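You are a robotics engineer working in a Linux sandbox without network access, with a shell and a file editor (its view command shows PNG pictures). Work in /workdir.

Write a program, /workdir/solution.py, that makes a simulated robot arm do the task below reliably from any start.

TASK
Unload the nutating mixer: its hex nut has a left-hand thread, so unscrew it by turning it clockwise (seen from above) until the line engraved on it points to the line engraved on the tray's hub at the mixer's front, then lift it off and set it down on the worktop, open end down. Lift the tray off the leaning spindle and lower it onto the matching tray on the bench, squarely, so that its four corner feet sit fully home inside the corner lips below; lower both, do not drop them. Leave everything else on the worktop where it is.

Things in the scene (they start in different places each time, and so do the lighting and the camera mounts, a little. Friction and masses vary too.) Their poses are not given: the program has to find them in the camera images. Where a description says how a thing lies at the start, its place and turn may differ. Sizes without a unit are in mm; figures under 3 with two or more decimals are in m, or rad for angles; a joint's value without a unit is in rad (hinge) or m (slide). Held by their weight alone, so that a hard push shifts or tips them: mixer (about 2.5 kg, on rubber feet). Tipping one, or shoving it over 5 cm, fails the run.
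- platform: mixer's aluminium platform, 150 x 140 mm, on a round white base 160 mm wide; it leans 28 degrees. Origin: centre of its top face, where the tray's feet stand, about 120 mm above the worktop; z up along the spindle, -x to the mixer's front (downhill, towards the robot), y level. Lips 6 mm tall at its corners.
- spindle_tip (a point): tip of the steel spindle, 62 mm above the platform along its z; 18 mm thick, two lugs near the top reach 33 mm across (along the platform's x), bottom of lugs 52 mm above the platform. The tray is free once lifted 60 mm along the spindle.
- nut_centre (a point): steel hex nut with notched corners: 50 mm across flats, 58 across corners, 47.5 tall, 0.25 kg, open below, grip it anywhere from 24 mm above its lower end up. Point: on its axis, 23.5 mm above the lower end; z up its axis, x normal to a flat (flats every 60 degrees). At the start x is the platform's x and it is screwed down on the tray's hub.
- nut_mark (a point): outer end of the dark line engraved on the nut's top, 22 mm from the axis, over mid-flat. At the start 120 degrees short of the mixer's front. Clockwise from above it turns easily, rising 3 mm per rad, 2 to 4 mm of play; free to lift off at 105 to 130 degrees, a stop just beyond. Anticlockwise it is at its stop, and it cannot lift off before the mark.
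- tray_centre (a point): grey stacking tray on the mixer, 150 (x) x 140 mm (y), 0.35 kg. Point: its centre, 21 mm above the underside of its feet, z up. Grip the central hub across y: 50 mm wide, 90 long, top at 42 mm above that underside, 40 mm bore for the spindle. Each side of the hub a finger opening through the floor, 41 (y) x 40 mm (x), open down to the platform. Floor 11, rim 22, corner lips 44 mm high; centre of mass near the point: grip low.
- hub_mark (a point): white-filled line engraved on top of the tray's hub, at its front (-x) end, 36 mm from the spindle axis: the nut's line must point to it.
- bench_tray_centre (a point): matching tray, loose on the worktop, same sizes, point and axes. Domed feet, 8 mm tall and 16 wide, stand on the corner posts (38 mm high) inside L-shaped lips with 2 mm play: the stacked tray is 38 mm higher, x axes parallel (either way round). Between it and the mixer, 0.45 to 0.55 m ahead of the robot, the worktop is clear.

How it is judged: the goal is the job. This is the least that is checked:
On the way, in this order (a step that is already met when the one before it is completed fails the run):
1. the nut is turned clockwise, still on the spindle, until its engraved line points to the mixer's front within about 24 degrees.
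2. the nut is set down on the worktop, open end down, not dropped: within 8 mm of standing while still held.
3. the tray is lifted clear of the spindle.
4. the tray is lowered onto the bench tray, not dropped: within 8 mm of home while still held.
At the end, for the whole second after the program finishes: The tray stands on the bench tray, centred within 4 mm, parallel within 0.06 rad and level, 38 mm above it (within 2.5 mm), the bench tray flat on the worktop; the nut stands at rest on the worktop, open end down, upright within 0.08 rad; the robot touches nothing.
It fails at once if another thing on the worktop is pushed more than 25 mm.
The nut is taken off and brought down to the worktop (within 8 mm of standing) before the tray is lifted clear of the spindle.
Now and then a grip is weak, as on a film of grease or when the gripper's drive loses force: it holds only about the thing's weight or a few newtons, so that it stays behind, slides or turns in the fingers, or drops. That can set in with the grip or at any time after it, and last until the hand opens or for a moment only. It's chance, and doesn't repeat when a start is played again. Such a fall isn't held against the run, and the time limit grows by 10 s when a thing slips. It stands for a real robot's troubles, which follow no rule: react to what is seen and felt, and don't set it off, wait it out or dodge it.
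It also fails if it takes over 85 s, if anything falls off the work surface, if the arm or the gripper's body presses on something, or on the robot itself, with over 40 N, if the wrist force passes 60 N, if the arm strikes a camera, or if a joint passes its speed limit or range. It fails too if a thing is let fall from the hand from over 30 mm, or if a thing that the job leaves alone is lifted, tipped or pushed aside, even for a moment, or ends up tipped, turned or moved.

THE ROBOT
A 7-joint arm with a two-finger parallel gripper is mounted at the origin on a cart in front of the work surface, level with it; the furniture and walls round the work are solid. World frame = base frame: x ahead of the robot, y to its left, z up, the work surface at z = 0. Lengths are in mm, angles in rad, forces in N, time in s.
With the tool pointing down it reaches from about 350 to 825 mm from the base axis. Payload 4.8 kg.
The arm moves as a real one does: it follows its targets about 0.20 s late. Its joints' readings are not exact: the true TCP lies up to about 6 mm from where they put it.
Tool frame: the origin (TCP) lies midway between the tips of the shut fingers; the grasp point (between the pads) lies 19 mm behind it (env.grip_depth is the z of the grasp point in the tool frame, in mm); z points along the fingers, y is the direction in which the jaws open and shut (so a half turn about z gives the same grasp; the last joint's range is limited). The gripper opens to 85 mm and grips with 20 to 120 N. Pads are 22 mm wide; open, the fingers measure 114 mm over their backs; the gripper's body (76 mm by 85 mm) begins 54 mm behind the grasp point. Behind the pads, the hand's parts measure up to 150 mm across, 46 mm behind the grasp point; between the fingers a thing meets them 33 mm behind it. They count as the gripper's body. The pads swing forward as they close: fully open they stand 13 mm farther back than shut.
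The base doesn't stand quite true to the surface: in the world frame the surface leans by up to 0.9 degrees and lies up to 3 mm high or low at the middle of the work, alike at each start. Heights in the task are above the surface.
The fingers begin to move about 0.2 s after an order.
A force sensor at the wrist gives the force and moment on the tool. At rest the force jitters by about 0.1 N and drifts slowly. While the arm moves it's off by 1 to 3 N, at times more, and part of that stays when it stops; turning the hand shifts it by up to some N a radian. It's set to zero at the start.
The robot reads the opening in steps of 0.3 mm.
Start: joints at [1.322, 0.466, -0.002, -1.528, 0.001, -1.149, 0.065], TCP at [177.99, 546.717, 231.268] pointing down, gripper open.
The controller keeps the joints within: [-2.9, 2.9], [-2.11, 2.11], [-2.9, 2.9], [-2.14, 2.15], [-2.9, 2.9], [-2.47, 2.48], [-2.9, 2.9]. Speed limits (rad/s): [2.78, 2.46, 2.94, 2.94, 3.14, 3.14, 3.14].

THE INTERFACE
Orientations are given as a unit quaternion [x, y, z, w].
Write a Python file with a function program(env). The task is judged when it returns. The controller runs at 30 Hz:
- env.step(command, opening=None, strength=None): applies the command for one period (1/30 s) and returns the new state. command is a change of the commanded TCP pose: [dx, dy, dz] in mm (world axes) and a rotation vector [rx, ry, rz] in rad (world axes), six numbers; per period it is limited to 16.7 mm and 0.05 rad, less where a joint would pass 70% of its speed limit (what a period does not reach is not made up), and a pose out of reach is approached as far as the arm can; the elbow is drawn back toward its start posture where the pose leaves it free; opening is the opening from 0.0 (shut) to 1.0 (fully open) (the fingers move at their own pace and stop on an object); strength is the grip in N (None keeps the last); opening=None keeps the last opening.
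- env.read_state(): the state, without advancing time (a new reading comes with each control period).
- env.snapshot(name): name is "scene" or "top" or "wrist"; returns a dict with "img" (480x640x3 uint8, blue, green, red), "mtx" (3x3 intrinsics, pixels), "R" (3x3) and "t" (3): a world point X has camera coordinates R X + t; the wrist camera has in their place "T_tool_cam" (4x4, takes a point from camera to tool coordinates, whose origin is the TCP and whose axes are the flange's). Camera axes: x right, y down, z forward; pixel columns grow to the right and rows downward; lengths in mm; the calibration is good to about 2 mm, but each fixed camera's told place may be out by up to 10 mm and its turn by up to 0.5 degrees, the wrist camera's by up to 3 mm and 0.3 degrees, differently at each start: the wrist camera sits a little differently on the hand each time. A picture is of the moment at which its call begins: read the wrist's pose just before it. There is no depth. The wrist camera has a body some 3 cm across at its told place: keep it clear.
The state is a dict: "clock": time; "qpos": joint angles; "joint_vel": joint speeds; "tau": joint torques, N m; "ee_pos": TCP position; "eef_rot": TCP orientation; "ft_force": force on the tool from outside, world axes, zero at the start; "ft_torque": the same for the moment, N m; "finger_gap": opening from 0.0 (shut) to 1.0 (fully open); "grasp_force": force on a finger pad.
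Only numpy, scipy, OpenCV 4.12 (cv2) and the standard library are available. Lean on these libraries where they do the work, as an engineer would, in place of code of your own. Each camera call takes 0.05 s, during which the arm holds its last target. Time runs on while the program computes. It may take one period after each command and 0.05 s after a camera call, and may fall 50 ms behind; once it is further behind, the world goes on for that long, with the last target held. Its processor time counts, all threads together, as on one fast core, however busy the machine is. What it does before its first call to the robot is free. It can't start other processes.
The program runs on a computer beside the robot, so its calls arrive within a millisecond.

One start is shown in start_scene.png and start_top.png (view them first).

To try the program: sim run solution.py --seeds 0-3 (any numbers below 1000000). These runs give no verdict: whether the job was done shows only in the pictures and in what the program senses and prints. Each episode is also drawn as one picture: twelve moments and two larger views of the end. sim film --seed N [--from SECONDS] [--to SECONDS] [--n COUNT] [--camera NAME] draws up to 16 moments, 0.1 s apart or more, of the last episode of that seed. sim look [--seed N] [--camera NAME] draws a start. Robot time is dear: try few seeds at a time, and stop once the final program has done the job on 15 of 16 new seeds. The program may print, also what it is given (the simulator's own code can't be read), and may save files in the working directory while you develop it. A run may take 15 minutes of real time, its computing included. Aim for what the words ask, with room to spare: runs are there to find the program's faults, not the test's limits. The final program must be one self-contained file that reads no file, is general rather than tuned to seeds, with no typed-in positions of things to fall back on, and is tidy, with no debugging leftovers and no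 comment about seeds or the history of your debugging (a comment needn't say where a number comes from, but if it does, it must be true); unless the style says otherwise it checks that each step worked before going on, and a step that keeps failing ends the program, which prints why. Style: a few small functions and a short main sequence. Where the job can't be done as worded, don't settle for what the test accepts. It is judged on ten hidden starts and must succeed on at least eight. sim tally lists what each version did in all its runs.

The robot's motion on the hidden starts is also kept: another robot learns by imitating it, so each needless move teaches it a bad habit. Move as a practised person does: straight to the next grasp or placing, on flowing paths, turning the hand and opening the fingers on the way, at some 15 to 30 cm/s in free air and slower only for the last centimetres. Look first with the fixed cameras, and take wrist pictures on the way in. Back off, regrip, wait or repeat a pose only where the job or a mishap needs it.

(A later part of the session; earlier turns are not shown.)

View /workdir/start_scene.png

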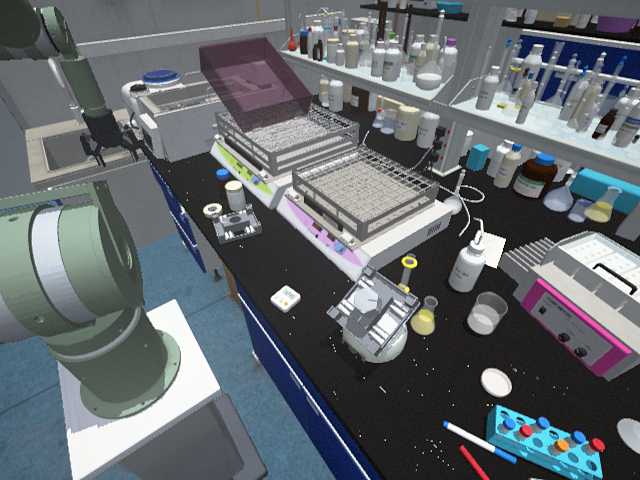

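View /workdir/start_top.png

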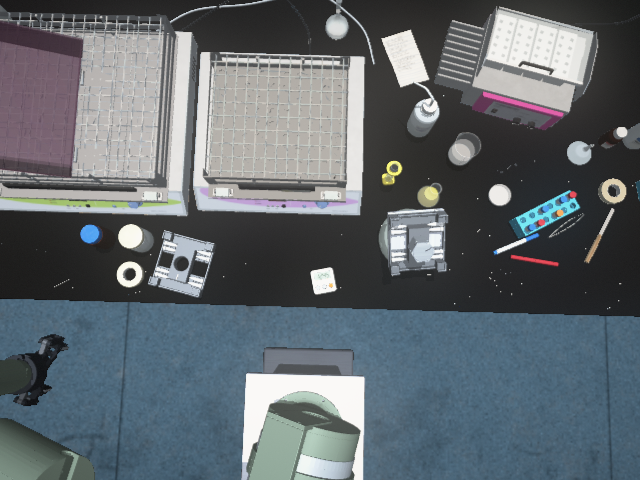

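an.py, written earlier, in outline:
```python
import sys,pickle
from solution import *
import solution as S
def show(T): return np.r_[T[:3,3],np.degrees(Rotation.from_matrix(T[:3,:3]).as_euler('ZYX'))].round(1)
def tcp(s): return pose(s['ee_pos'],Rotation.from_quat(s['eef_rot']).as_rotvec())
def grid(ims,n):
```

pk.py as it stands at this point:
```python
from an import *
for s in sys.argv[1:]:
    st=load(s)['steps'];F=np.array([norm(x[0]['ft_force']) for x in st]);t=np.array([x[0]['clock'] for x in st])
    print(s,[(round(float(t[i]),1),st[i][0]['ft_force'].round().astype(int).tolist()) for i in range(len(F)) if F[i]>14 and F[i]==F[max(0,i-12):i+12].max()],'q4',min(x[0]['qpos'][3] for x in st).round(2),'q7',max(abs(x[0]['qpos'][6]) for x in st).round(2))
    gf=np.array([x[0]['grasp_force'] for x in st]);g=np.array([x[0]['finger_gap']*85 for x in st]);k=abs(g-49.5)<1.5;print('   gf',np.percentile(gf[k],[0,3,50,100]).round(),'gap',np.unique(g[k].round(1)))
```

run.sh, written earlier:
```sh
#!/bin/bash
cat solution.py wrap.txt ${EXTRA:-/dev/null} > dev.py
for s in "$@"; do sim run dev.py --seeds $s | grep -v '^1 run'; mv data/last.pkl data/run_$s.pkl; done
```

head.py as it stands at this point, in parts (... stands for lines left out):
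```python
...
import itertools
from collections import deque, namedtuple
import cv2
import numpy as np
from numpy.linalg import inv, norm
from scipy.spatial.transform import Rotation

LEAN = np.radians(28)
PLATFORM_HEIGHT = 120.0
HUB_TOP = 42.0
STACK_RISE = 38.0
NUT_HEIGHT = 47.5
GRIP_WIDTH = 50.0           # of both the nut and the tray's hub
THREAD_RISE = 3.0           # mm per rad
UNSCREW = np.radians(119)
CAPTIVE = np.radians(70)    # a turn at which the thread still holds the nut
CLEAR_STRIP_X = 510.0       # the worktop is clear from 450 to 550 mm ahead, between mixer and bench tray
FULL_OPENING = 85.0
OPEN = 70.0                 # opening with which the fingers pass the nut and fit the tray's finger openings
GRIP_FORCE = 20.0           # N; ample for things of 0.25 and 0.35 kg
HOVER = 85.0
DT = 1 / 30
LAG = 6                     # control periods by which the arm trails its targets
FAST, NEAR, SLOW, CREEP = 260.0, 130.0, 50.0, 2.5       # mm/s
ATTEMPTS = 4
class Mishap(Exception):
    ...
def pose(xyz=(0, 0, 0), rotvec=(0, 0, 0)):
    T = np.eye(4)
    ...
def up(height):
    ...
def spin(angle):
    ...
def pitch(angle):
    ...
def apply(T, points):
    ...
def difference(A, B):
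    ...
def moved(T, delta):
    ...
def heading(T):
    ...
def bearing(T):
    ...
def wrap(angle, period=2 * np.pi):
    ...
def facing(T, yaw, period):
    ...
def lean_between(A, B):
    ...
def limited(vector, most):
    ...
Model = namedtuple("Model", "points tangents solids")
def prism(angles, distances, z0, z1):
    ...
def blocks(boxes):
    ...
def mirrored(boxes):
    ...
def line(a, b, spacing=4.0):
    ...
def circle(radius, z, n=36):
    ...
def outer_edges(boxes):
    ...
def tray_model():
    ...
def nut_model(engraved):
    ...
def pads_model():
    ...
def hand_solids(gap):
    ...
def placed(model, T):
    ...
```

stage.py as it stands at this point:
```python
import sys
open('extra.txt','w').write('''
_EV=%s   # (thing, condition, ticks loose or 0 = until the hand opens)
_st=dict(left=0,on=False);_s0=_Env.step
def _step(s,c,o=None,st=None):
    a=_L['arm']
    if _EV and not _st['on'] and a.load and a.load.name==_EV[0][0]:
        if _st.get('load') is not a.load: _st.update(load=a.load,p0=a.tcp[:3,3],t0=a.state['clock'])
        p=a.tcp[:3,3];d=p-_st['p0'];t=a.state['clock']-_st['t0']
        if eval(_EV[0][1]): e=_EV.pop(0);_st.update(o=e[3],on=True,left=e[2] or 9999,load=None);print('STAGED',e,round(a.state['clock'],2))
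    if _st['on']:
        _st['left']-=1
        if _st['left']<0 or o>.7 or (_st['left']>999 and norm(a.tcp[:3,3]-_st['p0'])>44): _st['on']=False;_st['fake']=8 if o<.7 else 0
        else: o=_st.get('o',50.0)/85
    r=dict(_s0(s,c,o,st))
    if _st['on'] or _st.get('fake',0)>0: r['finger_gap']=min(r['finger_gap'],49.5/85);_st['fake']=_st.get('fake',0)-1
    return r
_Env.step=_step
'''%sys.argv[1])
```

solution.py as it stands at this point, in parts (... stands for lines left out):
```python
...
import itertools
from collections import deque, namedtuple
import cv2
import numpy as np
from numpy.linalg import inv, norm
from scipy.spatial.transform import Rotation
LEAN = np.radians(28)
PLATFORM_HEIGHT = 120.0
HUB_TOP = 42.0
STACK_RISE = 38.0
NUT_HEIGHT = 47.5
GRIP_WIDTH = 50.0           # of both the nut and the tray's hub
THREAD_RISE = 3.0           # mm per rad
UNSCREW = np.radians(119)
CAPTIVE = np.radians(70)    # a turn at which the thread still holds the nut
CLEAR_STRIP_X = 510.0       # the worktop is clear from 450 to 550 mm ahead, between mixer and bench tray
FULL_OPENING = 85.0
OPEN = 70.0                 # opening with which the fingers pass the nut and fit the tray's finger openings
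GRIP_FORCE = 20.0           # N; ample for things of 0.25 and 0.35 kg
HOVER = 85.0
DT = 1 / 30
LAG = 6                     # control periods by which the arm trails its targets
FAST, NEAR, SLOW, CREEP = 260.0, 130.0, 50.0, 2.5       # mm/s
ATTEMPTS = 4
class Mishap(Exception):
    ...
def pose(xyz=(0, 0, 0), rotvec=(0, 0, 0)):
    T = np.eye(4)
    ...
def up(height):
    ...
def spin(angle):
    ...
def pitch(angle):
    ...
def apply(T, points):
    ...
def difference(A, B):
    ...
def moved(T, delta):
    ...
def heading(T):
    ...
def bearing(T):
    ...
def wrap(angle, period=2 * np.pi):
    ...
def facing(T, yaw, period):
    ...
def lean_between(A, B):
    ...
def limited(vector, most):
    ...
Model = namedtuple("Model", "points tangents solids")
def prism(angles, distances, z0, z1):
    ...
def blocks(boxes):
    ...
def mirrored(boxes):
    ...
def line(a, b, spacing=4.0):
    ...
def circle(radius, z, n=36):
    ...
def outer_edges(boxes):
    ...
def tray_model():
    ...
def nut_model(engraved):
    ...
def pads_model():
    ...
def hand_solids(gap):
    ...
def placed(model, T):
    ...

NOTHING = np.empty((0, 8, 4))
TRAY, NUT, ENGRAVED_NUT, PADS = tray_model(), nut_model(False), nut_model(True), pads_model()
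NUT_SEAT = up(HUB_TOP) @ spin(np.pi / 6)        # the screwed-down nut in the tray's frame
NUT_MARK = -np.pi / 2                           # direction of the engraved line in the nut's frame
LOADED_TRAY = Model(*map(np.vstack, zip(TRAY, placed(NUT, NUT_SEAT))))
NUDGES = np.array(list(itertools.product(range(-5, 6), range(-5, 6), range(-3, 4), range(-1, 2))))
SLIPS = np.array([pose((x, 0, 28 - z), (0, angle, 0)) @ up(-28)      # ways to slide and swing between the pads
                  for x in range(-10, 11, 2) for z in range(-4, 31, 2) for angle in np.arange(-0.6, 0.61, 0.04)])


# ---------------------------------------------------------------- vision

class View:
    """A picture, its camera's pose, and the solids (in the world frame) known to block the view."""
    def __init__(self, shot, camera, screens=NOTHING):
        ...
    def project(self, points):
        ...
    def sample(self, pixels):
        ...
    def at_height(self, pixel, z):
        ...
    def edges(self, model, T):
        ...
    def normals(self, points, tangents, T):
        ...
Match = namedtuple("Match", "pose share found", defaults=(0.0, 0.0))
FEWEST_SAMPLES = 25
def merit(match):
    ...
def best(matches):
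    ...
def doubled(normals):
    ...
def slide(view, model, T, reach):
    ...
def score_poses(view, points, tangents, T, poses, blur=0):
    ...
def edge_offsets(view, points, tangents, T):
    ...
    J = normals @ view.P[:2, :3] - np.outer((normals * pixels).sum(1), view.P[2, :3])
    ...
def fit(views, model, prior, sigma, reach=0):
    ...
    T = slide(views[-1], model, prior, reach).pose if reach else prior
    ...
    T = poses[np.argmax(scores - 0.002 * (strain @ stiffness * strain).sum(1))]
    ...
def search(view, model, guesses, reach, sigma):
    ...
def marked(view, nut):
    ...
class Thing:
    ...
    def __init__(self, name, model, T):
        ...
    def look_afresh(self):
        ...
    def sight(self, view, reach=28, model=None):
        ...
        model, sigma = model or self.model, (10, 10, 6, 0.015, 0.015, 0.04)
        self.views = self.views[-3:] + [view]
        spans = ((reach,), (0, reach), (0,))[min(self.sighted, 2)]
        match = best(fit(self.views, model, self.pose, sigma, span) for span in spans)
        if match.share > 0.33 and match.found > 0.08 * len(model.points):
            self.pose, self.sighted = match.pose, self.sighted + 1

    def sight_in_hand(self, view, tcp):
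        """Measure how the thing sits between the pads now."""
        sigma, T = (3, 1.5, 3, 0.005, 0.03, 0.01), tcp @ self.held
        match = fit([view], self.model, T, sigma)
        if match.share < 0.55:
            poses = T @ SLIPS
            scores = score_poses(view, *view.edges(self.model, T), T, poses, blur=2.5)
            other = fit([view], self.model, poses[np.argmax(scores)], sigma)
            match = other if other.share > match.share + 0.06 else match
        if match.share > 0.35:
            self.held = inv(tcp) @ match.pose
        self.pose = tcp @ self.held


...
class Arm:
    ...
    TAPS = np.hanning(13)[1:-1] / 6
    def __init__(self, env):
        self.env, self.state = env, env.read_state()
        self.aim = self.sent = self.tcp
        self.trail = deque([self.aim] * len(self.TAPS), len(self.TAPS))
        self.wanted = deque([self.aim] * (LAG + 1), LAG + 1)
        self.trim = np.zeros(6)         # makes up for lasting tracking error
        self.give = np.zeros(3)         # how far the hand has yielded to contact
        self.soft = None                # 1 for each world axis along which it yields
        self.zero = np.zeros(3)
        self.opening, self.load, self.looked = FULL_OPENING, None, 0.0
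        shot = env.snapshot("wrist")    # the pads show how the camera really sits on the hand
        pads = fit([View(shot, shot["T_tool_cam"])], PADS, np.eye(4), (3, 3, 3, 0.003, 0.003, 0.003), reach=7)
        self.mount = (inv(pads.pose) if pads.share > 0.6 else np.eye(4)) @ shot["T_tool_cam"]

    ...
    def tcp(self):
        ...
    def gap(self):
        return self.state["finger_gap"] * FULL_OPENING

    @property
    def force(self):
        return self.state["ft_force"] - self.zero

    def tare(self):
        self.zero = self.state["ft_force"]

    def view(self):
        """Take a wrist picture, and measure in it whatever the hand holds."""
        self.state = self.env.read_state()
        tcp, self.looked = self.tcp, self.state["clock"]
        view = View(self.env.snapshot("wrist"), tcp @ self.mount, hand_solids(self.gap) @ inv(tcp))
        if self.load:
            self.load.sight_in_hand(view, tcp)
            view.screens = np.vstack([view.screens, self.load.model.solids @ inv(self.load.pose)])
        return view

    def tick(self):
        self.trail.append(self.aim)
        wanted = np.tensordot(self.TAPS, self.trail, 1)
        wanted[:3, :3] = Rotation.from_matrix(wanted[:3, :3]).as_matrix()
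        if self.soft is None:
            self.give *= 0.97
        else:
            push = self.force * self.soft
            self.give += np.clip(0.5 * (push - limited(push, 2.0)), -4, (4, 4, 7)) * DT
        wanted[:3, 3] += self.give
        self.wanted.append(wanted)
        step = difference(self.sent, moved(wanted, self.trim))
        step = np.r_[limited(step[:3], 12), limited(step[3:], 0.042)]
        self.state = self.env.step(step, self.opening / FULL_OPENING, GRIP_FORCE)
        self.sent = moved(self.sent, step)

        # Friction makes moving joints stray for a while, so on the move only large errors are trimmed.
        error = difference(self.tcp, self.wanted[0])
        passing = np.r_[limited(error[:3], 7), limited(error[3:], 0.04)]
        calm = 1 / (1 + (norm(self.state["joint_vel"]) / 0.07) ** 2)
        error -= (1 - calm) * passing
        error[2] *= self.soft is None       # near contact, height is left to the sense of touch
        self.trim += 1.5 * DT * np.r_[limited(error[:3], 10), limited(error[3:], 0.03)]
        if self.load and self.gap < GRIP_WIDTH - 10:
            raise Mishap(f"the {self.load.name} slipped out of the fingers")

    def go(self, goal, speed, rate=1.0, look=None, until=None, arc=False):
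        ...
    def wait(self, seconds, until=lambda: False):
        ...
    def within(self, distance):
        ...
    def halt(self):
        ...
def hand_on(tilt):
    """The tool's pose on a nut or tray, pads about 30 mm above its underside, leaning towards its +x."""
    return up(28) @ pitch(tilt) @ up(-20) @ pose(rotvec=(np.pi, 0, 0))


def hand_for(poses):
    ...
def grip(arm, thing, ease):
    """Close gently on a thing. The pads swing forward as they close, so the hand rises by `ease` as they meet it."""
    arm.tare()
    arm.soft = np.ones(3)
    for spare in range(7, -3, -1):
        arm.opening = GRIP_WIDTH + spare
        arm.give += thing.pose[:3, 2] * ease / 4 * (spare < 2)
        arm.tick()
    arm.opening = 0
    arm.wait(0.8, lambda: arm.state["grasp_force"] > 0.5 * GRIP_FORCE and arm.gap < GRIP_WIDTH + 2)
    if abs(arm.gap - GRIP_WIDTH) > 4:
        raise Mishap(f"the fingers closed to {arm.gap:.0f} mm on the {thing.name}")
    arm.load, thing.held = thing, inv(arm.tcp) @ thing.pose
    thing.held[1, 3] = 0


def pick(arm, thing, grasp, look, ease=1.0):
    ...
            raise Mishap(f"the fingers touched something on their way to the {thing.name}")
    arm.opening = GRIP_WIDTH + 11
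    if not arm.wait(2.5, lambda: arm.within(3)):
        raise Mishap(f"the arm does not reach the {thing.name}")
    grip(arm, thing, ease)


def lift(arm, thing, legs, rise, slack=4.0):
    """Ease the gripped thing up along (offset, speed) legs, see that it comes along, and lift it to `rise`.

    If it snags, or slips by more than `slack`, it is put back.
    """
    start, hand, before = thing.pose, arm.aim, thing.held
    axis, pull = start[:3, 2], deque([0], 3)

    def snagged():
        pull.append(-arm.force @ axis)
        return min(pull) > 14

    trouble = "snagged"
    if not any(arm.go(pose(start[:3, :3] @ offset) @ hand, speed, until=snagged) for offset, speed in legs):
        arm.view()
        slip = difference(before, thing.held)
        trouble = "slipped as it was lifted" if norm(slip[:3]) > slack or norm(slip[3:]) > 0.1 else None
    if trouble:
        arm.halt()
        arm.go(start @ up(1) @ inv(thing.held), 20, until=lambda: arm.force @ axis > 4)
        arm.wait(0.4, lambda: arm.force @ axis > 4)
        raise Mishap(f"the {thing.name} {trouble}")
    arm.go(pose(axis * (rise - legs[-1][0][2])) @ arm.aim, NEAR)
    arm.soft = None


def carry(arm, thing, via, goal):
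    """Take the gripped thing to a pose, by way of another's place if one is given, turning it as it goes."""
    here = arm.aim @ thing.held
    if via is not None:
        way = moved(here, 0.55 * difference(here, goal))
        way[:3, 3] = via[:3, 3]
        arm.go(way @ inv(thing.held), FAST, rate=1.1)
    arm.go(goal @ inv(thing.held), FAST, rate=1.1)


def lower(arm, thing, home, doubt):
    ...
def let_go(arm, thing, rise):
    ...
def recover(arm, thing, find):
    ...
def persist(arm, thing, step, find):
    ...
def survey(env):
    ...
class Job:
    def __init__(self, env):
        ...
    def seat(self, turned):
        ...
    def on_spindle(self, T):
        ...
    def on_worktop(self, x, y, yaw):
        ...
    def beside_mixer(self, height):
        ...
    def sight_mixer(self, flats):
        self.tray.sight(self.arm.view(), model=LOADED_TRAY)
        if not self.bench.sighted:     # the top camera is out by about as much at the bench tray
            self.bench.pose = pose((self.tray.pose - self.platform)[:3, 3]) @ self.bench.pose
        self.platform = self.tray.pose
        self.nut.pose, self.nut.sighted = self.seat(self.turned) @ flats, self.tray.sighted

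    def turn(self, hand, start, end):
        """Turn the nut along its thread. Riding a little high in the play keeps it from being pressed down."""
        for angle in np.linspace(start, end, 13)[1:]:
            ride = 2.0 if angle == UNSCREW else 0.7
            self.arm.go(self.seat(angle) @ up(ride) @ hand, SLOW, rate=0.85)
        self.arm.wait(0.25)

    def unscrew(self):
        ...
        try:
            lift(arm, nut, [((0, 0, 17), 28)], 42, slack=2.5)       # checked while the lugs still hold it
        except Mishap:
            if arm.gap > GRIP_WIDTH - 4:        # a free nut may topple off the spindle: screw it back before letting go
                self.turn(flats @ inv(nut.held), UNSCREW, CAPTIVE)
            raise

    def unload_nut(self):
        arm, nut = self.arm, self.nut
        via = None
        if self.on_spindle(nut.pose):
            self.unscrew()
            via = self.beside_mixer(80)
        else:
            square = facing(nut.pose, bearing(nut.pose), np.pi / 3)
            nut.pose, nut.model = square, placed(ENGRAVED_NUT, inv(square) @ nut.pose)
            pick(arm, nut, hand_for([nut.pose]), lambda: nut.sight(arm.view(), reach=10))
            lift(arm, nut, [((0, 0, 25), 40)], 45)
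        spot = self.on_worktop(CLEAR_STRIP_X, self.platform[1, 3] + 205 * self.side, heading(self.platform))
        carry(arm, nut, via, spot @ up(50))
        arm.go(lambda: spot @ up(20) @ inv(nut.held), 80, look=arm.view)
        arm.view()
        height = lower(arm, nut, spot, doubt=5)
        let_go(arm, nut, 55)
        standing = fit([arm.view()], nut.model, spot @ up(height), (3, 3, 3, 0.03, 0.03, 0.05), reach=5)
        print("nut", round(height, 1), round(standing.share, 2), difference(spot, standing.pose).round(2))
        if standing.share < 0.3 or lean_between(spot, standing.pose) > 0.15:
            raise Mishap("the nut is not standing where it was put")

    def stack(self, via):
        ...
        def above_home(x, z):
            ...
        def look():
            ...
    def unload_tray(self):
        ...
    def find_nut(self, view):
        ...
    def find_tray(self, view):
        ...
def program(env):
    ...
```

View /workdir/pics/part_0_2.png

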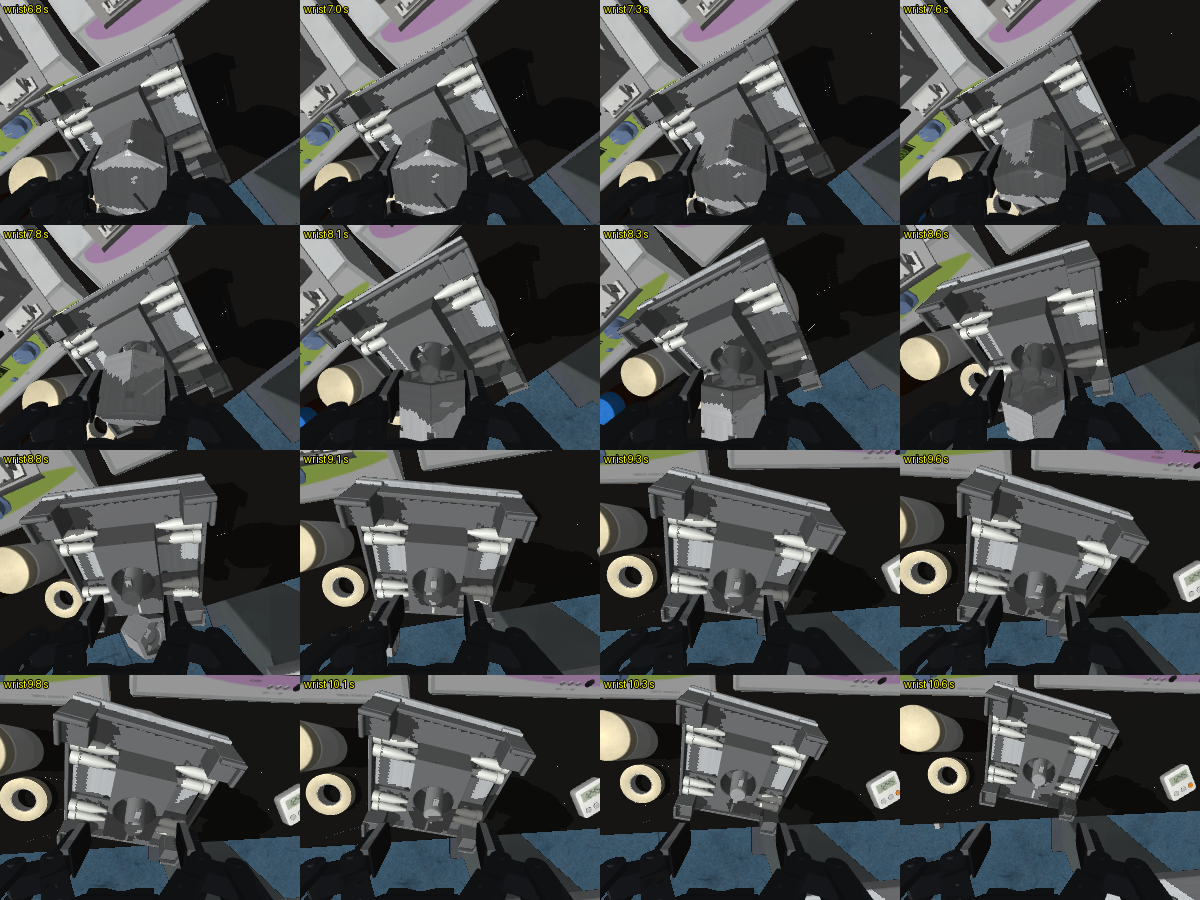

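```bash
cd /workdir && python3 - <<'E'
t=open('tail.py').read()
def rep(a,b):
    global t
    assert t.count(a)==1,a
    t=t.replace(a,b)
rep("        self.opening, self.load, self.looked = FULL_OPENING, None, 0.0\n","        self.opening, self.load, self.looked = FULL_OPENING, None, 0.0\n        self.squeeze = deque([0.0], 4)  # the latest pad forces\n")
rep("    def tare(self):","    def grip_failing(self):\n        return max(self.squeeze) < 0.7 * GRIP_FORCE\n\n    def tare(self):")
rep("        self.sent = moved(self.sent, step)\n","        self.sent = moved(self.sent, step)\n        self.squeeze.append(self.state[\"grasp_force\"])\n")
rep('''lambda: arm.state["grasp_force"] > 0.5 * GRIP_FORCE and arm.gap < GRIP_WIDTH + 2)''','''lambda: not arm.grip_failing() and arm.gap < GRIP_WIDTH + 2)''')
a=t.index("def lift(");b=t.index("def carry(")
t=t[:a]+'''def lift(arm, thing, legs, rise, slack=4.0):
    """Ease the gripped thing up along (offset, speed) legs, see that it comes along, and lift it to `rise`.

    If it snags, the grip fails, or it slips by more than `slack`, it is put back.
    """
    axes, hand, before = thing.pose[:3, :3], arm.aim, thing.held
    axis, start, pull = axes[:, 2], pose(arm.give) @ hand, deque([0], 3)

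    def snagged():
        pull.append(-arm.force @ axis)
        return min(pull) > 14

    stopped = any(arm.go(pose(axes @ offset) @ hand, speed, until=lambda: snagged() or arm.grip_failing())
                  for offset, speed in legs)
    arm.view()
    slip = difference(hand @ before @ up(GRIP_HEIGHT), hand @ thing.held @ up(GRIP_HEIGHT))
    if stopped or norm(slip[:3]) > slack or norm(slip[3:]) > 0.1:
        trouble = "snagged" if min(pull) > 14 else "was not held firmly"
        arm.halt()
        arm.go(pose(axis * (1 + max(0, -slip[:3] @ axis))) @ start, 20, until=lambda: arm.force @ axis > 4)
        arm.wait(0.4, lambda: arm.force @ axis > 4)
        raise Mishap(f"the {thing.name} {trouble} as it was lifted")
    arm.go(pose(axis * (rise - legs[-1][0][2])) @ arm.aim, NEAR)
    arm.soft = None


'''+t[b:]
rep('''pads about 30 mm above its underside, leaning towards its +x."""
    return up(28) @''','''leaning towards its +x."""
    return up(GRIP_HEIGHT) @''')
rep('''np.array([pose((x, 0, 28 - z), (0, angle, 0)) @ up(-28)      # ways to slide and swing between the pads
''','''np.array([pose((x, 0, GRIP_HEIGHT - z), (0, angle, 0)) @ up(-GRIP_HEIGHT)
''')
rep("SLIPS = ","# The ways a gripped thing can slide and swing between the pads.\nSLIPS = ")
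a=t.index("    def turn(self");b=t.index("    def unload_nut(")
t=t[:a]+'''    def turn(self, hand, end, until=None):
        """Turn the nut along its thread, a little high in the play so that it is not pressed down."""
        for angle in np.linspace(self.turned, end, 13)[1:]:
            if self.arm.go(self.seat(angle) @ up(2.0 if angle == UNSCREW else 0.7) @ hand, SLOW, 0.85, until=until):
                raise Mishap("the grip failed as the nut was turned")
            self.turned = angle
        self.arm.wait(0.25)

    def grip_nut_on_spindle(self):
        """Returns the hand's pose in the frame of the nut's seat."""
        arm, nut, bench = self.arm, self.nut, self.bench
        # Of the three pairs of flats, take the one that has the hand facing away from the robot in mid-turn.
        outward = bearing(self.platform) - heading(self.platform)
        flats = spin(np.pi / 3 * round((outward + (UNSCREW + self.turned) / 2 - np.pi / 6) / (np.pi / 3)))
        grasp = hand_for([self.seat(angle) @ flats for angle in (self.turned, UNSCREW)])
        nut.pose, nut.model = self.seat(self.turned) @ flats, placed(ENGRAVED_NUT, inv(flats))
        arm.opening = OPEN
        self.tray.look_afresh()
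        if bearing(arm.tcp) > bearing(bench.pose) > bearing(nut.pose):     # the way leads over the bench tray
            arm.go(nut.pose @ up(HOVER) @ grasp, FAST, arc=True, until=lambda: bearing(arm.tcp) < bearing(bench.pose))
            bench.sight(arm.view())
        pick(arm, nut, grasp, lambda: self.sight_mixer(flats), ease=0.3)
        return flats, grasp

    def unscrew(self, flats, grasp):
        arm, nut = self.arm, self.nut
        try:
            self.turn(flats @ grasp, UNSCREW, until=arm.grip_failing)
            seen = marked(arm.view(), nut.pose)
            nut.pose = self.seat(UNSCREW) @ flats
            if arm.gap > GRIP_WIDTH + 3 or seen is not None and abs(heading(inv(self.seat(UNSCREW)) @ seen)) > 0.3:
                raise Mishap("the nut did not turn to the mark")
            lift(arm, nut, [((0, 0, 17), 28)], 42, slack=2.5)       # checked while it is still on the spindle
        except Mishap:
            # A free nut may topple off the leaning spindle, so it is screwed back a little before letting go.
            if self.turned > CAPTIVE and arm.gap > GRIP_WIDTH - 4:
                self.turn(inv(self.seat(self.turned) @ up(1.5)) @ arm.aim, CAPTIVE)
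            raise

'''+t[b:]
rep('''        """Returns the hand's pose in the frame of the nut's seat."""''','''        """Returns the turn from the nut's seat to the flats that are gripped, and the hand's pose on them."""''')
rep("            self.unscrew()\n","            self.unscrew(*self.grip_nut_on_spindle())\n")
open('tail.py','w').write(t)
h=open('head.py').read()
h=h.replace("np.radians(70) ","np.radians(80) ")
h=h.replace("THREAD_RISE =","GRIP_HEIGHT = 28.0          # of the pads' middle above a thing's underside\nTHREAD_RISE =")
open('head.py','w').write(h)
s=open('stage.py').read()
s=s.replace("else: o=_st.get('o',50.0)/85","elif _st['o']: o=_st['o']/85")
s=s.replace("_st.update(o=e[3],","_st.update(o=e[3],gf=e[4],")
s=s.replace("    return r\n","    if _st['on'] or _st.get('fake',0)>0: r['grasp_force']=_st['gf']\n    return r\n")
open('stage.py','w').write(s)
E
python3 - <<'E'
from an import *
for s in [0,6,9,100,101,102,103,104,105,5,7,11,14]:
    st=load(s)['steps'];k=np.array([x[2]==0 and abs(x[0]['finger_gap']*85-49.5)<2 for x in st]);gf=np.array([x[0]['grasp_force'] for x in st])
    m=[gf[i-3:i+1].max() for i in range(10,len(gf)) if k[i-5:i+1].all()];print(s,round(min(m),1),end='; ')
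E
python3 stage.py "[('nut','t>2.75',0,0,12),('tray','t>0.0',0,50.2,22)]"; EXTRA=extra.txt ./run.sh 2; python3 pk.py 2
```

```text
0 19.7; 6 21.3; 9 22.3; 100 21.3; 101 21.1; 102 23.1; 103 10.7; 104 21.4; 105 21.4; 5 28.6; 7 31.3; 11 32.2; 14 31.4; seed 2: ran (46.55 s, 1.43 s of it while the program computed)
  peaks (forces smoothed over 0.04 s; joint_speed as a share of its limit): {'wrist_N': 23.27, 'joint_speed': 0.4}
  printed:
    STAGED ('nut', 't>2.75', 0, 0, 12) 6.45
    8.8 s: the nut was not held firmly as it was lifted
    17.8 s: the nut was not held firmly as it was lifted
    nut 0.1 0.82 [-0.34  0.08  0.68  0.01  0.01  0.01]
    STAGED ('tray', 't>0.0', 0, 50.2, 22) 32.61
    33.8 s: the tray was not held firmly as it was lifted
    tray -0.7 [-1.96  0.92 -0.7   0.    0.   -0.  ]
    end 0.67 [-1.756  0.988 -0.514 -0.005  0.005 -0.   ]
    the nut stands on the worktop and the tray is stacked
seed 2 drawn, picture: /workdir/pics/film_44_2.png
2 [(3.6, [8, 0, 23]), (8.9, [7, -3, -19]), (21.2, [-7, 6, 13]), (38.1, [-6, 6, 12]), (44.3, [-3, 6, 21])] q4 -2.03 q7 1.64
   gf [ 0.  1. 21. 24.] gap [49.5 50.2 50.5]
```

```bash
cd /workdir && python3 an.py 2 f 6 26 | cut -c1-120; python3 an.py 2 s 6.6 9.4 4 | sed 's/M \[[^]]*\]//' | cut -c1-125; echo; python3 an.py 2 s 12.5 18.4 5 | sed 's/M \[[^]]*\]//' | cut -c1-125
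```

View /workdir/a.png

```text
4 6.75 NUT 0.63 85 [450.3 301.2 157.3 -41.6 -25.   11.7] d [-0.1 -0.1  0.5  0.1  0.2 -0.1]
5 6.8 NUT 0.64 86 [450.2 301.2 157.4 -42.9 -24.7  12.2] d [-0.  -0.  -0.1 -0.   0.  -0. ]
6 10.25 NUT 0.43 55 [446.5 309.5 158.5   3.  -27.1  -6.9] d [ 0.7 -0.1 -6.2  1.9 -1.  -0.8]
6 10.25 NUT 0.45 57 [446.7 309.6 157.5   3.3 -27.2  -6.8] d [ 0.2  0.1 -1.   0.1 -0.1  0.3]
6 10.25 NUT 0.45 57 [446.4 309.4 156.8   3.1 -26.7  -6.9] d [ 0.5  0.1 -0.8  1.9 -0.7 -0.7]
6 10.25 NUT 0.45 57 [446.6 309.6 156.8   3.3 -26.9  -6.8] d [ 0.1  0.2  0.   0.1 -0.2  0.3]
6 10.25 NUT 0.45 56 [446.2 307.7 145.9   1.6 -26.   -6.7] d [-0.2 -0.1 -5.   0.7  0.4  0.6]
6 10.25 NUT 0.45 55 [445.8 308.1 145.2   2.5 -25.4  -6.5] d [-0.4  0.4 -0.8  0.1  0.6  1. ]
6 10.25 NUT 0.45 57 [446.3 307.8 145.7   2.  -25.9  -6.7] d [ 0.2 -0.  -4.8  2.1  0.1 -1.7]
6 10.25 NUT 0.46 56 [445.8 308.1 145.    2.5 -25.4  -6.5] d [-0.5  0.3 -0.8  0.2  0.5  0.6]
7 11.6 LOADED_TRAY 0.62 377 [469.4 297.7 113.  -13.5 -27.2  -0.9] d [-0.6  0.9  0.3 -0.2  0.1  0.1]
8 11.98 LOADED_TRAY 0.61 759 [469.4 297.8 113.1 -13.6 -27.3  -0.8] d [ 0.   0.1  0.1  0.  -0.1 -0. ]
8 11.98 LOADED_TRAY 0.61 759 [469.4 297.8 113.1 -13.6 -27.3  -0.8] d [ 0.   0.1  0.1  0.  -0.1 -0. ]
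9 14.83 NUT 0.31 46 [447.5 306.5 162.7  24.4 -20.  -17.4] d [ 1.9  2.1  0.8 -0.8  1.4 -0. ]
9 14.83 NUT 0.49 66 [446.4 302.8 153.   23.4 -17.7 -17.2] d [-0.8  0.2 -1.  -0.2 -0.6  0.3]
10 15.52 NUT 0.49 64 [444.  308.8 163.7  20.4 -18.5 -15.9] d [ 0.8  0.6  2.8 -0.5  0.3  0.8]
10 15.52 NUT 0.46 57 [441.8 307.4 160.4  19.4 -16.1 -15.6] d [-0.4 -0.4 -0.1 -0.5  0.5  0.4]
11 19.17 NUT 0.42 41 [449.1 312.1 161.2  -8.  -27.6  -3.2] d [-0.4  1.1  2.3 -0.5 -0.3  1.5]
11 19.17 NUT 0.41 41 [449.4 312.2 161.4  -5.1 -28.   -4.2] d [ 0.3  0.1  0.2 -1.  -0.3  2.3]
11 19.17 NUT 0.42 41 [449.3 313.  163.6  -1.5 -26.8  -6.6] d [ 0.5 -1.  -1.9 -0.6 -0.   0.5]
11 19.17 NUT 0.42 42 [449.4 312.9 163.7  -1.1 -26.8  -7. ] d [ 0.1 -0.1  0.1 -0.3 -0.1  0.3]
11 19.17 NUT 0.49 59 [449.1 310.1 152.6   0.1 -26.   -7.3] d [ 1.2 -2.8 -5.9  0.3  0.3 -1.2]
11 19.17 NUT 0.53 55 [449.1 308.7 150.3   0.1 -25.5  -8. ] d [ 0.  -1.4 -2.3 -0.6  0.6 -0.4]
11 19.17 NUT 0.53 64 [449.6 309.3 150.8   0.1 -26.2  -7.5] d [ 0.2 -0.4 -0.5  0.1  0.2 -1.3]
11 19.17 NUT 0.55 65 [449.3 308.5 150.1   0.3 -25.6  -8.2] d [-0.4 -0.7 -0.7 -0.6  0.6 -0.2]
12 19.62 LOADED_TRAY 0.59 381 [469.4 298.  113.3 -13.7 -27.4  -0.6] d [ 0.   0.2  0.2  0.2 -0.1 -0.1]
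13 19.77 LOADED_TRAY 0.59 755 [469.5 297.9 113.3 -13.7 -27.4  -0.7] d [ 0.  -0.1  0.  -0.1 -0.  -0. ]
13 19.77 LOADED_TRAY 0.59 755 [469.5 297.9 113.3 -13.7 -27.4  -0.7] d [ 0.  -0.1  0.  -0.1 -0.  -0. ]
14 22.66 NUT 0.38 57 [448.4 303.8 156.9  23.  -19.2 -17.1] d [ 0.8  0.7 -0.8 -1.   2.5 -0.9]
14 22.66 NUT 0.53 69 [446.8 302.6 155.2  22.4 -16.2 -17. ] d [ 0.5 -0.  -2.1 -0.2 -1.1  0.5]
15 23.34 NUT 0.57 72 [443.1 308.3 163.1  19.3 -17.2 -15.9] d [ 0.3 -0.1  0.7 -0.5 -0.1  0.3]
16 24.96 NUT 0.63 79 [464.8 120.9 124.4  -6.4  -3.3  -3.5] d [-0.6 -0.4 -0.3 -0.4  1.   0.4]
17 25.41 NUT 0.72 90 [505.7  93.8  49.2 -12.4   0.8  -1.8] d [-0.  -0.4  0.3 -0.4  0.2  0.2]
6.68 [445. 303. 163.] err [-0.8 -0.2 -1.4] trim [-0.8  2.3 -0.5] give [ 1.4 -0.   0.8] F [-0.9  0.3 -4.1]  gap 49.5 gf 22 S [
6.92 [445. 303. 163.] err [-0.7 -0.3 -1.7] trim [-0.8  2.3 -0.5] give [ 0.  0. -0.] F [ 0.2  2.6 -3.3]  gap 49.5 gf 22 S [-0.
7.05 [445. 305. 164.] err [-0.7  0.9 -1.6] trim [-0.8  2.3 -0.5] give [ 0.   0.1 -0.1] F [-0.8 -0.1 -3. ]  gap 49.5 gf 22 S [
7.18 [444. 308. 164.] err [-1.5  4.4 -0.7] trim [-0.7  2.2 -0.5] give [-0.   0.1 -0.2] F [ 0.7 -4.8 -2.5]  gap 49.5 gf 22 S [
7.32 [445. 309. 167.] err [-0.2  4.7  1.1] trim [-0.7  2.1 -0.5] give [-0.  -0.  -0.3] F [-2.7 -2.7 -3.4]  gap 49.5 gf 22 S [
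7.45 [446. 309. 168.] err [0.7 5.3 1.9] trim [-0.7  2.  -0.5] give [-0.2 -0.2 -0.5] F [-4.1 -7.5 -4.3]  gap 49.5 gf 22 S [-0.
7.58 [446. 309. 167.] err [0.7 5.  1.6] trim [-0.7  1.9 -0.5] give [-0.4 -0.6 -0.6] F [-2.1 -3.2 -2. ]  gap 49.5 gf 22 S [-0.
7.72 [445. 307. 166.] err [-0.1  3.9  1. ] trim [-0.8  1.8 -0.5] give [-0.4 -0.7 -0.7] F [-0.9 -0.5 -3.9]  gap 49.5 gf 22 S [
7.85 [444. 306. 165.] err [-0.7  3.   0.4] trim [-0.8  1.7 -0.5] give [-0.5 -0.7 -0.8] F [-1.5 -0.5 -3.3]  gap 49.5 gf 22 S [
7.98 [444. 306. 165.] err [-0.8  2.3  0.5] trim [-0.7  1.7 -0.5] give [-0.5 -0.7 -0.9] F [-0.9 -0.  -2.5]  gap 49.5 gf 22 S [
8.12 [445. 306. 165.] err [-0.6  2.5  0.9] trim [-0.7  1.7 -0.5] give [-0.5 -0.7 -0.9] F [-0.5  0.3 -2.1]  gap 49.5 gf 22 S [
8.25 [445. 306. 164.] err [-0.6  2.5  0.9] trim [-0.7  1.7 -0.5] give [-0.5 -0.7 -1. ] F [-1.   0.3 -3. ]  gap 49.5 gf 22 S [
8.38 [445. 306. 164.] err [-0.7  2.   0.7] trim [-0.7  1.7 -0.5] give [-0.6 -0.7 -1. ] F [-1.6 -2.3 -2.3]  gap 49.5 gf 22 S [
8.52 [445. 305. 164.] err [-0.8  1.4  0.7] trim [-0.7  1.7 -0.5] give [-0.6 -0.8 -1.1] F [-2.7 -4.5 -1.6]  gap 49.5 gf 22 S [
8.65 [445. 305. 163.] err [-0.7  1.8  0.5] trim [-0.7  1.7 -0.5] give [-0.7 -1.  -1.3] F [  5.5  -1.5 -17.4]  gap 49.5 gf 24 
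8.78 [444. 305. 163.] err [-1.   1.6  0.2] trim [-0.7  1.7 -0.5] give [-0.3 -1.1 -1.8] F [  5.8  -3.  -17.1]  gap 49.5 gf 24 
8.92 [445. 305. 162.] err [-1.1  1.   0.5] trim [-0.7  1.7 -0.5] give [0. 0. 0.] F [  6.2  -2.8 -16.5]  gap 49.5 gf 24  [-0.5
9.05 [445. 305. 163.] err [-0.8  1.2  0.2] trim [-0.5  1.5 -0.6] give [0. 0. 0.] F [-0.6 -0.2  0. ]  gap 53.2 gf 0  [-0.58 -1
9.18 [445. 305. 163.] err [-0.6  1.8  0.2] trim [-0.5  1.3 -0.7] give [0. 0. 0.] F [-0.5 -0.1 -0.6]  gap 69.6 gf 0  [-0.58 -1
9.32 [445. 305. 163.] err [-0.4  1.6  0.5] trim [-0.4  1.  -0.7] give [0. 0. 0.] F [-0.7 -0.5 -0.9]  gap 69.9 gf 0  [-0.58 -1

12.57 [432. 308. 184.] err [-0.3  0.5 -2.8] trim [-0.3  0.1 -0.7] give [0. 0. 0.] F [ 1.1  0.1 -1.8]  gap 69.9 gf 0  [-0.37 -
12.73 [438. 306. 174.] err [-0.6 -0.1 -1.5] trim [-0.3  0.1 -0.7] give [0. 0. 0.] F [ 1.3 -0.1 -1. ]  gap 69.9 gf 0  [-0.38 -
12.90 [442. 306. 169.] err [-0.2  0.7  0.7] trim [-0.3  0.1 -0.6] give [0. 0. 0.] F [ 0.4  0.4 -1.1]  gap 60.9 gf 0  [-0.39 -
13.07 [444. 305. 167.] err [ 0.8 -0.1  1.4] trim [-0.3  0.  -0.7] give [0. 0. 0.] F [ 0.5  0.5 -0.5]  gap 60.9 gf 0 S [-0.39 
13.23 [444. 303. 166.] err [ 0.9 -2.1  0.4] trim [-0.5  0.1 -0.7] give [-0.1  0.   0.2] F [-1.8  1.6  0.5]  gap 55.2 gf 1 S [
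13.40 [443. 303. 166.] err [-0.2 -2.5 -0.4] trim [-0.5  0.4 -0.7] give [-0.2  0.1  0.4] F [-2.3  1.9  7.3]  gap 51.2 gf 20 S 
13.57 [442. 302. 165.] err [-1.3 -2.7 -1.1] trim [-0.4  0.8 -0.7] give [-0.3  0.2  0.7] F [-0.6  3.6  5.3]  gap 51.2 gf 19 S 
13.73 [441. 302. 165.] err [-2.  -3.1 -1.6] trim [-0.4  1.  -0.7] give [-0.2  0.5  1. ] F [ 3.1  4.8 -0.6]  gap 51.2 gf 20 S 
13.90 [441. 303. 166.] err [-1.7 -2.9 -1.7] trim [-0.3  1.  -0.7] give [-0.1  0.7  0.9] F [ 2.   3.8 -1.4]  gap 51.2 gf 21 S 
14.07 [440. 303. 166.] err [-1.8 -2.8 -2. ] trim [-0.3  1.  -0.7] give [0.  0.9 0.8] F [ 2.5  4.  -1.7]  gap 51.2 gf 21 S [-0
14.23 [440. 303. 166.] err [-1.8 -2.8 -2.1] trim [-0.3  1.  -0.7] give [0.1 1.1 0.7] F [ 1.7  4.6 -1.6]  gap 51.2 gf 21 S [-0
14.40 [441. 304. 167.] err [-1.7 -2.7 -2. ] trim [-0.3  1.  -0.7] give [0.2 1.3 0.7] F [ 2.1  3.8 -1.1]  gap 51.2 gf 21 S [-0
14.57 [441. 304. 167.] err [-1.7 -2.7 -1.9] trim [-0.3  1.1 -0.7] give [0.3 1.5 0.6] F [0.8 5.1 0.6]  gap 51.2 gf 21 S [-0.54
14.73 [440. 304. 167.] err [-1.7 -2.6 -1.8] trim [-0.3  1.1 -0.7] give [0.4 1.8 0.7] F [1.5 4.8 0.2]  gap 51.2 gf 21 S [-0.56
14.95 [441. 305. 168.] err [-1.2 -2.1 -1.9] trim [-0.3  1.1 -0.7] give [0.4 1.9 0.6] F [ 1.2  0.5 -2. ]  gap 51.2 gf 21 S [-0
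15.12 [441. 308. 169.] err [-0.4  0.4 -1.2] trim [-0.2  1.1 -0.7] give [0.4 1.9 0.6] F [ 0.2 -2.4 -1.7]  gap 51.2 gf 21 S [-0
15.28 [440. 308. 170.] err [-0.4  0.3 -1.6] trim [-0.2  1.1 -0.7] give [0.5 1.9 0.6] F [ 0.8 -1.1 -2. ]  gap 51.2 gf 21 S [-0
15.45 [438. 309. 173.] err [-0.9  0.7 -2.1] trim [-0.1  1.  -0.7] give [0.5 1.8 0.5] F [ 0.6 -0.6 -1.7]  gap 51.2 gf 21 S [-0
15.67 [436. 311. 180.] err [-1.   2.7  1. ] trim [-0.   0.9 -0.7] give [-0.  0. -0.] F [ 0.4  1.5 -2.1]  gap 51.2 gf 21 S [-0
15.83 [437. 311. 181.] err [-1.3  2.7  4.2] trim [ 0.   0.4 -0.7] give [-0.  0. -0.] F [-0.4  0.1 -2.4]  gap 51.2 gf 21 S [-0
16.00 [440. 311. 179.] err [1.3 2.4 3.3] trim [ 0.1  0.  -0.7] give [ 0.   0.  -0.1] F [-0.2 -0.1 -2.2]  gap 51.2 gf 21 S [-0
16.17 [442. 311. 175.] err [1.7 2.9 1.7] trim [-0.  -0.2 -0.7] give [-0.   0.  -0.1] F [-0.5 -0.1 -1.4]  gap 51.2 gf 21 S [-0
16.33 [442. 309. 172.] err [1.3 1.5 1. ] trim [-0.3 -0.6 -0.7] give [-0.   0.  -0.1] F [ 0.6  0.4 -2.1]  gap 51.2 gf 21 S [-0
16.50 [441. 308. 171.] err [ 0.1 -0.  -0.6] trim [-0.5 -0.7 -0.7] give [ 0.   0.  -0.2] F [ 0.7  0.1 -2.6]  gap 51.2 gf 21 S 
16.67 [441. 307. 169.] err [-0.2 -0.8 -1.9] trim [-0.5 -0.7 -0.7] give [ 0.   0.  -0.2] F [ 0.2  0.4 -3.4]  gap 51.2 gf 21 S 
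16.83 [441. 307. 169.] err [-0.5 -0.7 -1.7] trim [-0.5 -0.7 -0.7] give [ 0.   0.  -0.3] F [ 0.2  0.2 -2.2]  gap 51.2 gf 21 S 
17.00 [441. 307. 169.] err [-0.2 -0.3 -0.9] trim [-0.5 -0.7 -0.7] give [ 0.   0.  -0.3] F [ 1.1 -1.  -2.8]  gap 51.2 gf 21 S 
17.17 [441. 307. 169.] err [ 0.  -0.2 -0.9] trim [-0.5 -0.7 -0.7] give [ 0.  -0.  -0.3] F [-0.8 -3.4 -1. ]  gap 51.2 gf 21 S 
17.33 [442. 307. 168.] err [ 0.3 -0.2 -1.1] trim [-0.5 -0.7 -0.7] give [ 0.1 -0.2 -0.5] F [ 2.6 -4.5 -3. ]  gap 51.2 gf 21 S 
17.50 [442. 307. 167.] err [ 0.5 -0.1 -1.1] trim [-0.5 -0.7 -0.7] give [ 0.3 -0.5 -0.7] F [ 3.8 -6.3 -3.7]  gap 51.2 gf 21 S 
17.67 [442. 307. 167.] err [ 0.6  0.3 -1. ] trim [-0.5 -0.7 -0.7] give [ 0.5 -0.9 -0.9] F [ 2.7 -6.2 -2.1]  gap 51.2 gf 21 S 
17.83 [442. 307. 167.] err [ 0.5  0.5 -0.8] trim [-0.5 -0.7 -0.7] give [0. 0. 0.] F [ 3.1 -4.9 -2.5]  gap 51.2 gf 21  [-0.43 
18.00 [442. 307. 167.] err [ 0.6  0.4 -0.9] trim [-0.6 -0.8 -0.5] give [0. 0. 0.] F [0.1 1.2 0.6]  gap 54.5 gf 0  [-0.43 -1.9
18.17 [442. 305. 167.] err [-0.1 -1.3 -0.3] trim [-0.6 -0.9 -0.4] give [0. 0. 0.] F [0.9 0.2 0.2]  gap 69.9 gf 0  [-0.44 -1.9
18.33 [438. 302. 169.] err [-3.1 -4.5 -0.8] trim [-0.6 -0.7 -0.4] give [0. 0. 0.] F [ 0.7  0.3 -0.7]  gap 69.9 gf 0  [-0.44 -
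```

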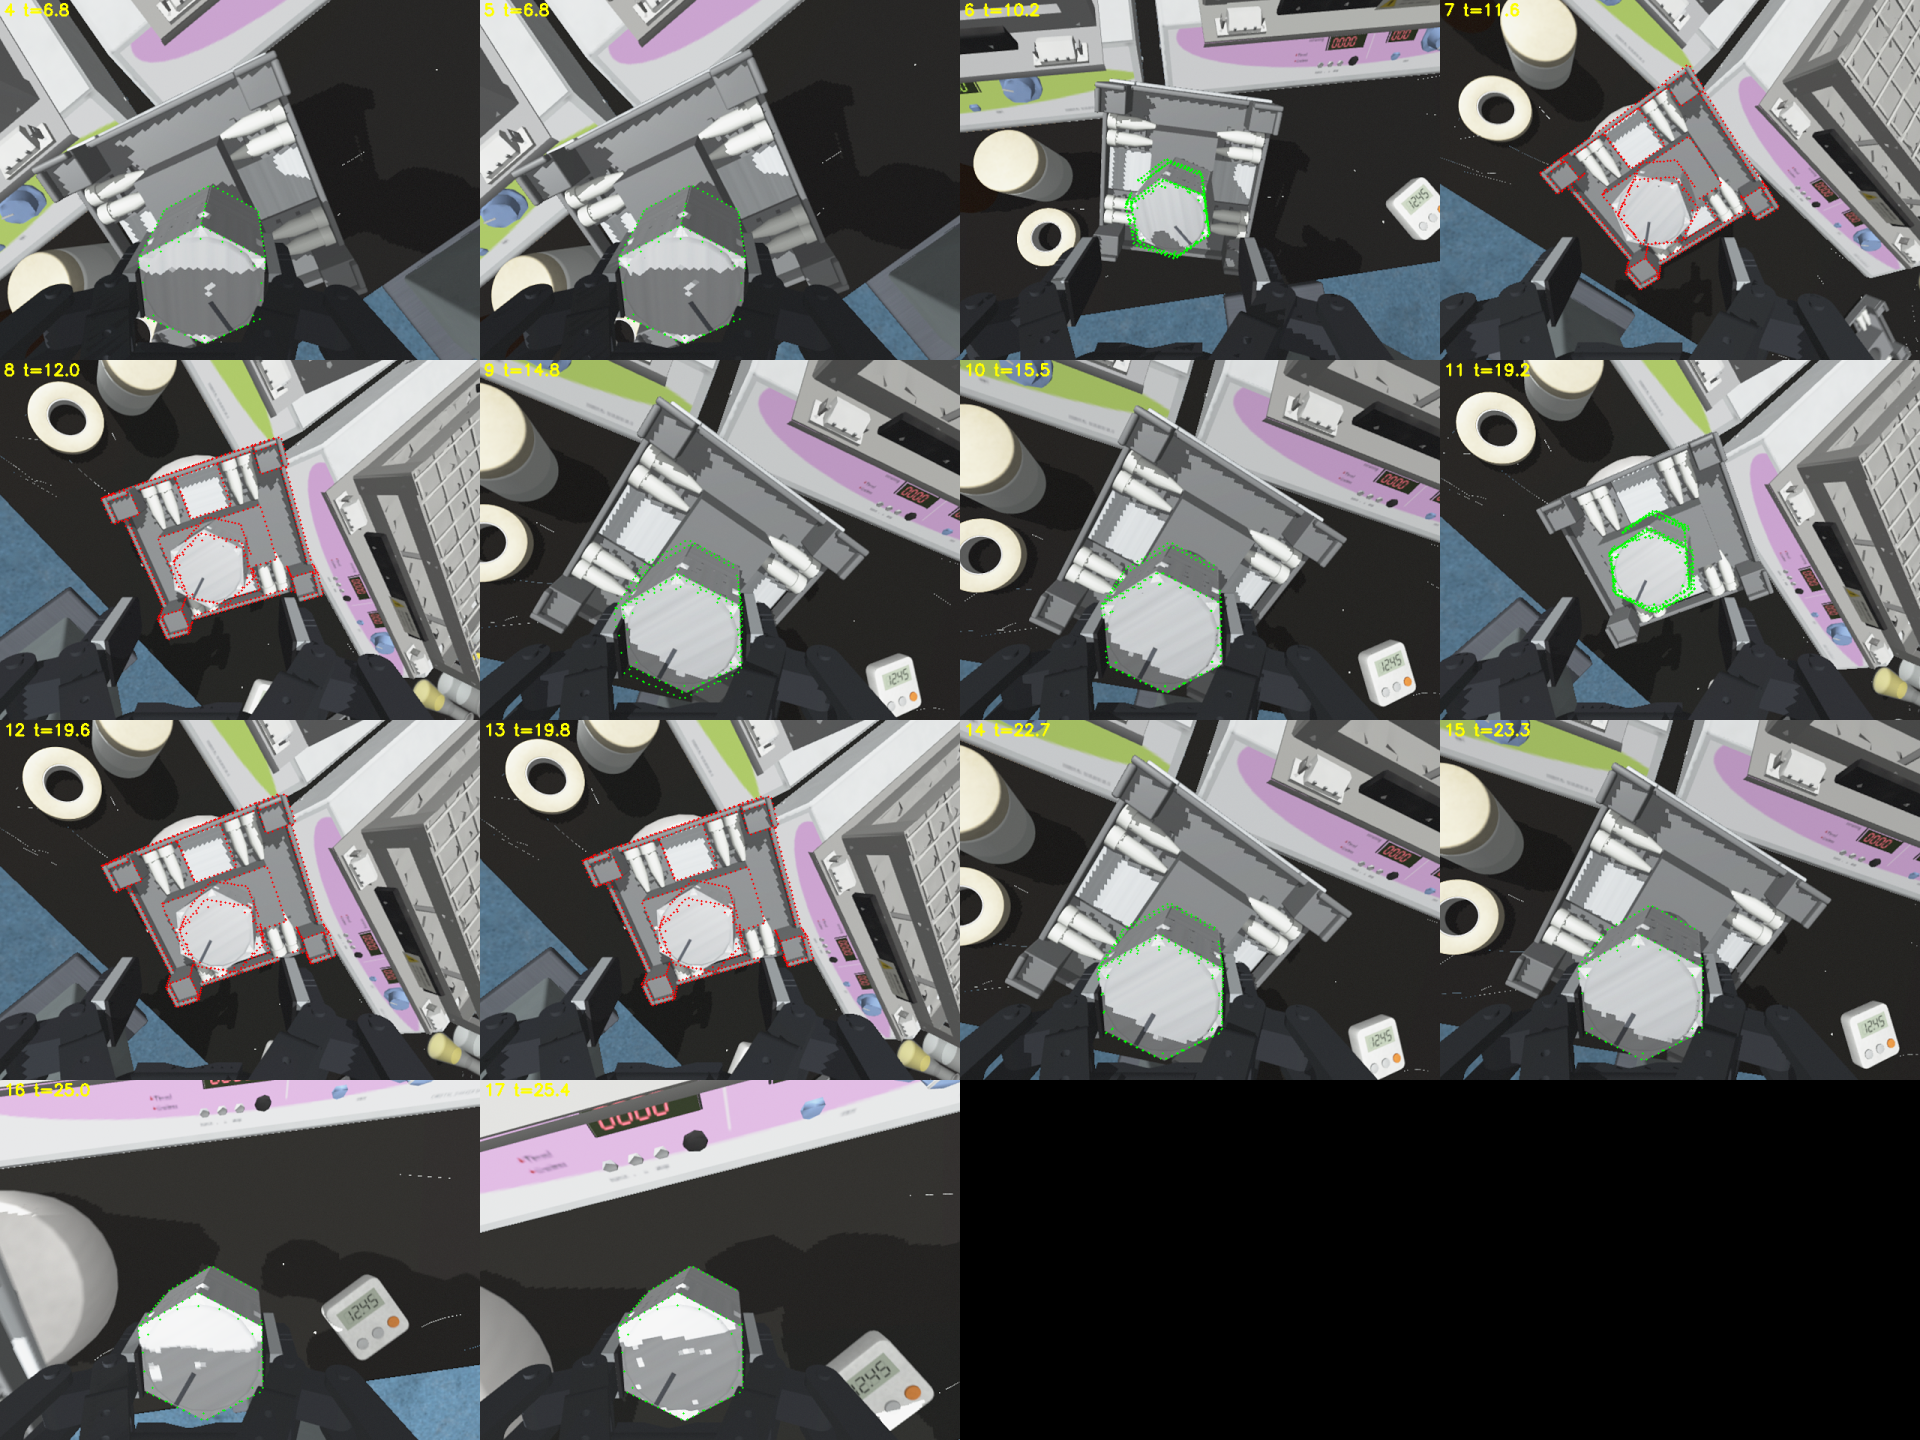

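```bash
cd /workdir && python3 - <<'E'
t=open('tail.py').read()
def rep(a,b):
    global t
    assert t.count(a)==1,a
    t=t.replace(a,b)
rep('''    def sight_in_hand(self, view, tcp):
        """Measure how the thing sits between the pads now."""
        sigma, T = (3, 1.5, 3, 0.005, 0.03, 0.01), tcp @ self.held
''','''    def sight_in_hand(self, view, tcp, gap):
        """Measure how the thing sits between the pads now. A gap wider than the thing means it sits askew."""
        skew = 0.005 + 0.05 * max(0, gap - GRIP_WIDTH)
        sigma, T = (3, 1.5, 3, skew, 0.03, skew + 0.005), tcp @ self.held
''')
rep("sight_in_hand(view, tcp)\n","sight_in_hand(view, tcp, self.gap)\n")
rep("(UNSCREW + self.turned) / 2","UNSCREW / 2")
rep("@ up(1.5)) @ arm.aim","@ up(2.5)) @ arm.aim")
open('tail.py','w').write(t)
E
python3 stage.py "[('nut','t>1.5',0,50.1,22),('tray','abs(d[1])>300',8,53,1)]"; EXTRA=extra.txt ./run.sh 2; python3 pk.py 2
python3 stage.py "[('nut','t>1.0',0,0,12),('tray','abs(d[1])>300 and p[2]<85',8,53,1)]"; EXTRA=extra.txt ./run.sh 101; python3 pk.py 101
```

```text
seed 2: ran (13.89 s, 0.92 s of it while the program computed)
  peaks (forces smoothed over 0.04 s; joint_speed as a share of its limit): {'wrist_N': 23.3, 'joint_speed': 0.5}
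  printed:
    STAGED ('nut', 't>1.5', 0, 50.1, 22) 5.26
    9.4 s: the nut was not held firmly as it was lifted
    stopped: the nut is not to be seen standing anywhere near where it was lost
seed 2 drawn, picture: /workdir/pics/film_45_2.png
2 [(3.7, [8, 1, 23])] q4 -1.99 q7 1.69
   gf [ 0.  0.  1. 22.] gap [49.5 50.2]
seed 101: ran (47.73 s, 2.3 s of it while the program computed)
  peaks (forces smoothed over 0.04 s; joint_speed as a share of its limit): {'wrist_N': 43.25, 'joint_speed': 0.38}
  printed:
    STAGED ('nut', 't>1.0', 0, 0, 12) 7.17
    7.3 s: the grip failed as the nut was turned
    nut 2.2 0.65 [ 0.75 -0.21  2.33  0.    0.   -0.  ]
    STAGED ('tray', 'abs(d[1])>300 and p[2]<85', 8, 53, 1) 26.88
    tray -6.3 [-0.87  1.61 -6.29  0.    0.    0.  ]
    end 0.69 [-1.7933e+01  1.1490e+00 -2.7110e+00  6.0000e-03  2.4000e-02 -1.0000e-03]
    33.8 s: the tray does not sit home on the bench tray
    tray 0.0 [-1.01  0.11  0.05  0.    0.   -0.  ]
    end 0.63 [-1.114e+00 -1.300e-02 -1.000e-02 -3.000e-03  7.000e-03 -1.000e-03]
    the nut stands on the worktop and the tray is stacked
seed 101 drawn, picture: /workdir/pics/film_46_101.png
101 [(6.4, [5, 3, 21]), (11.2, [8, -8, 29]), (27.5, [-12, 0, 43])] q4 -2.04 q7 0.98
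   gf [ 0. 20. 22. 24.] gap [49.2 49.5 49.8 50.2]
```

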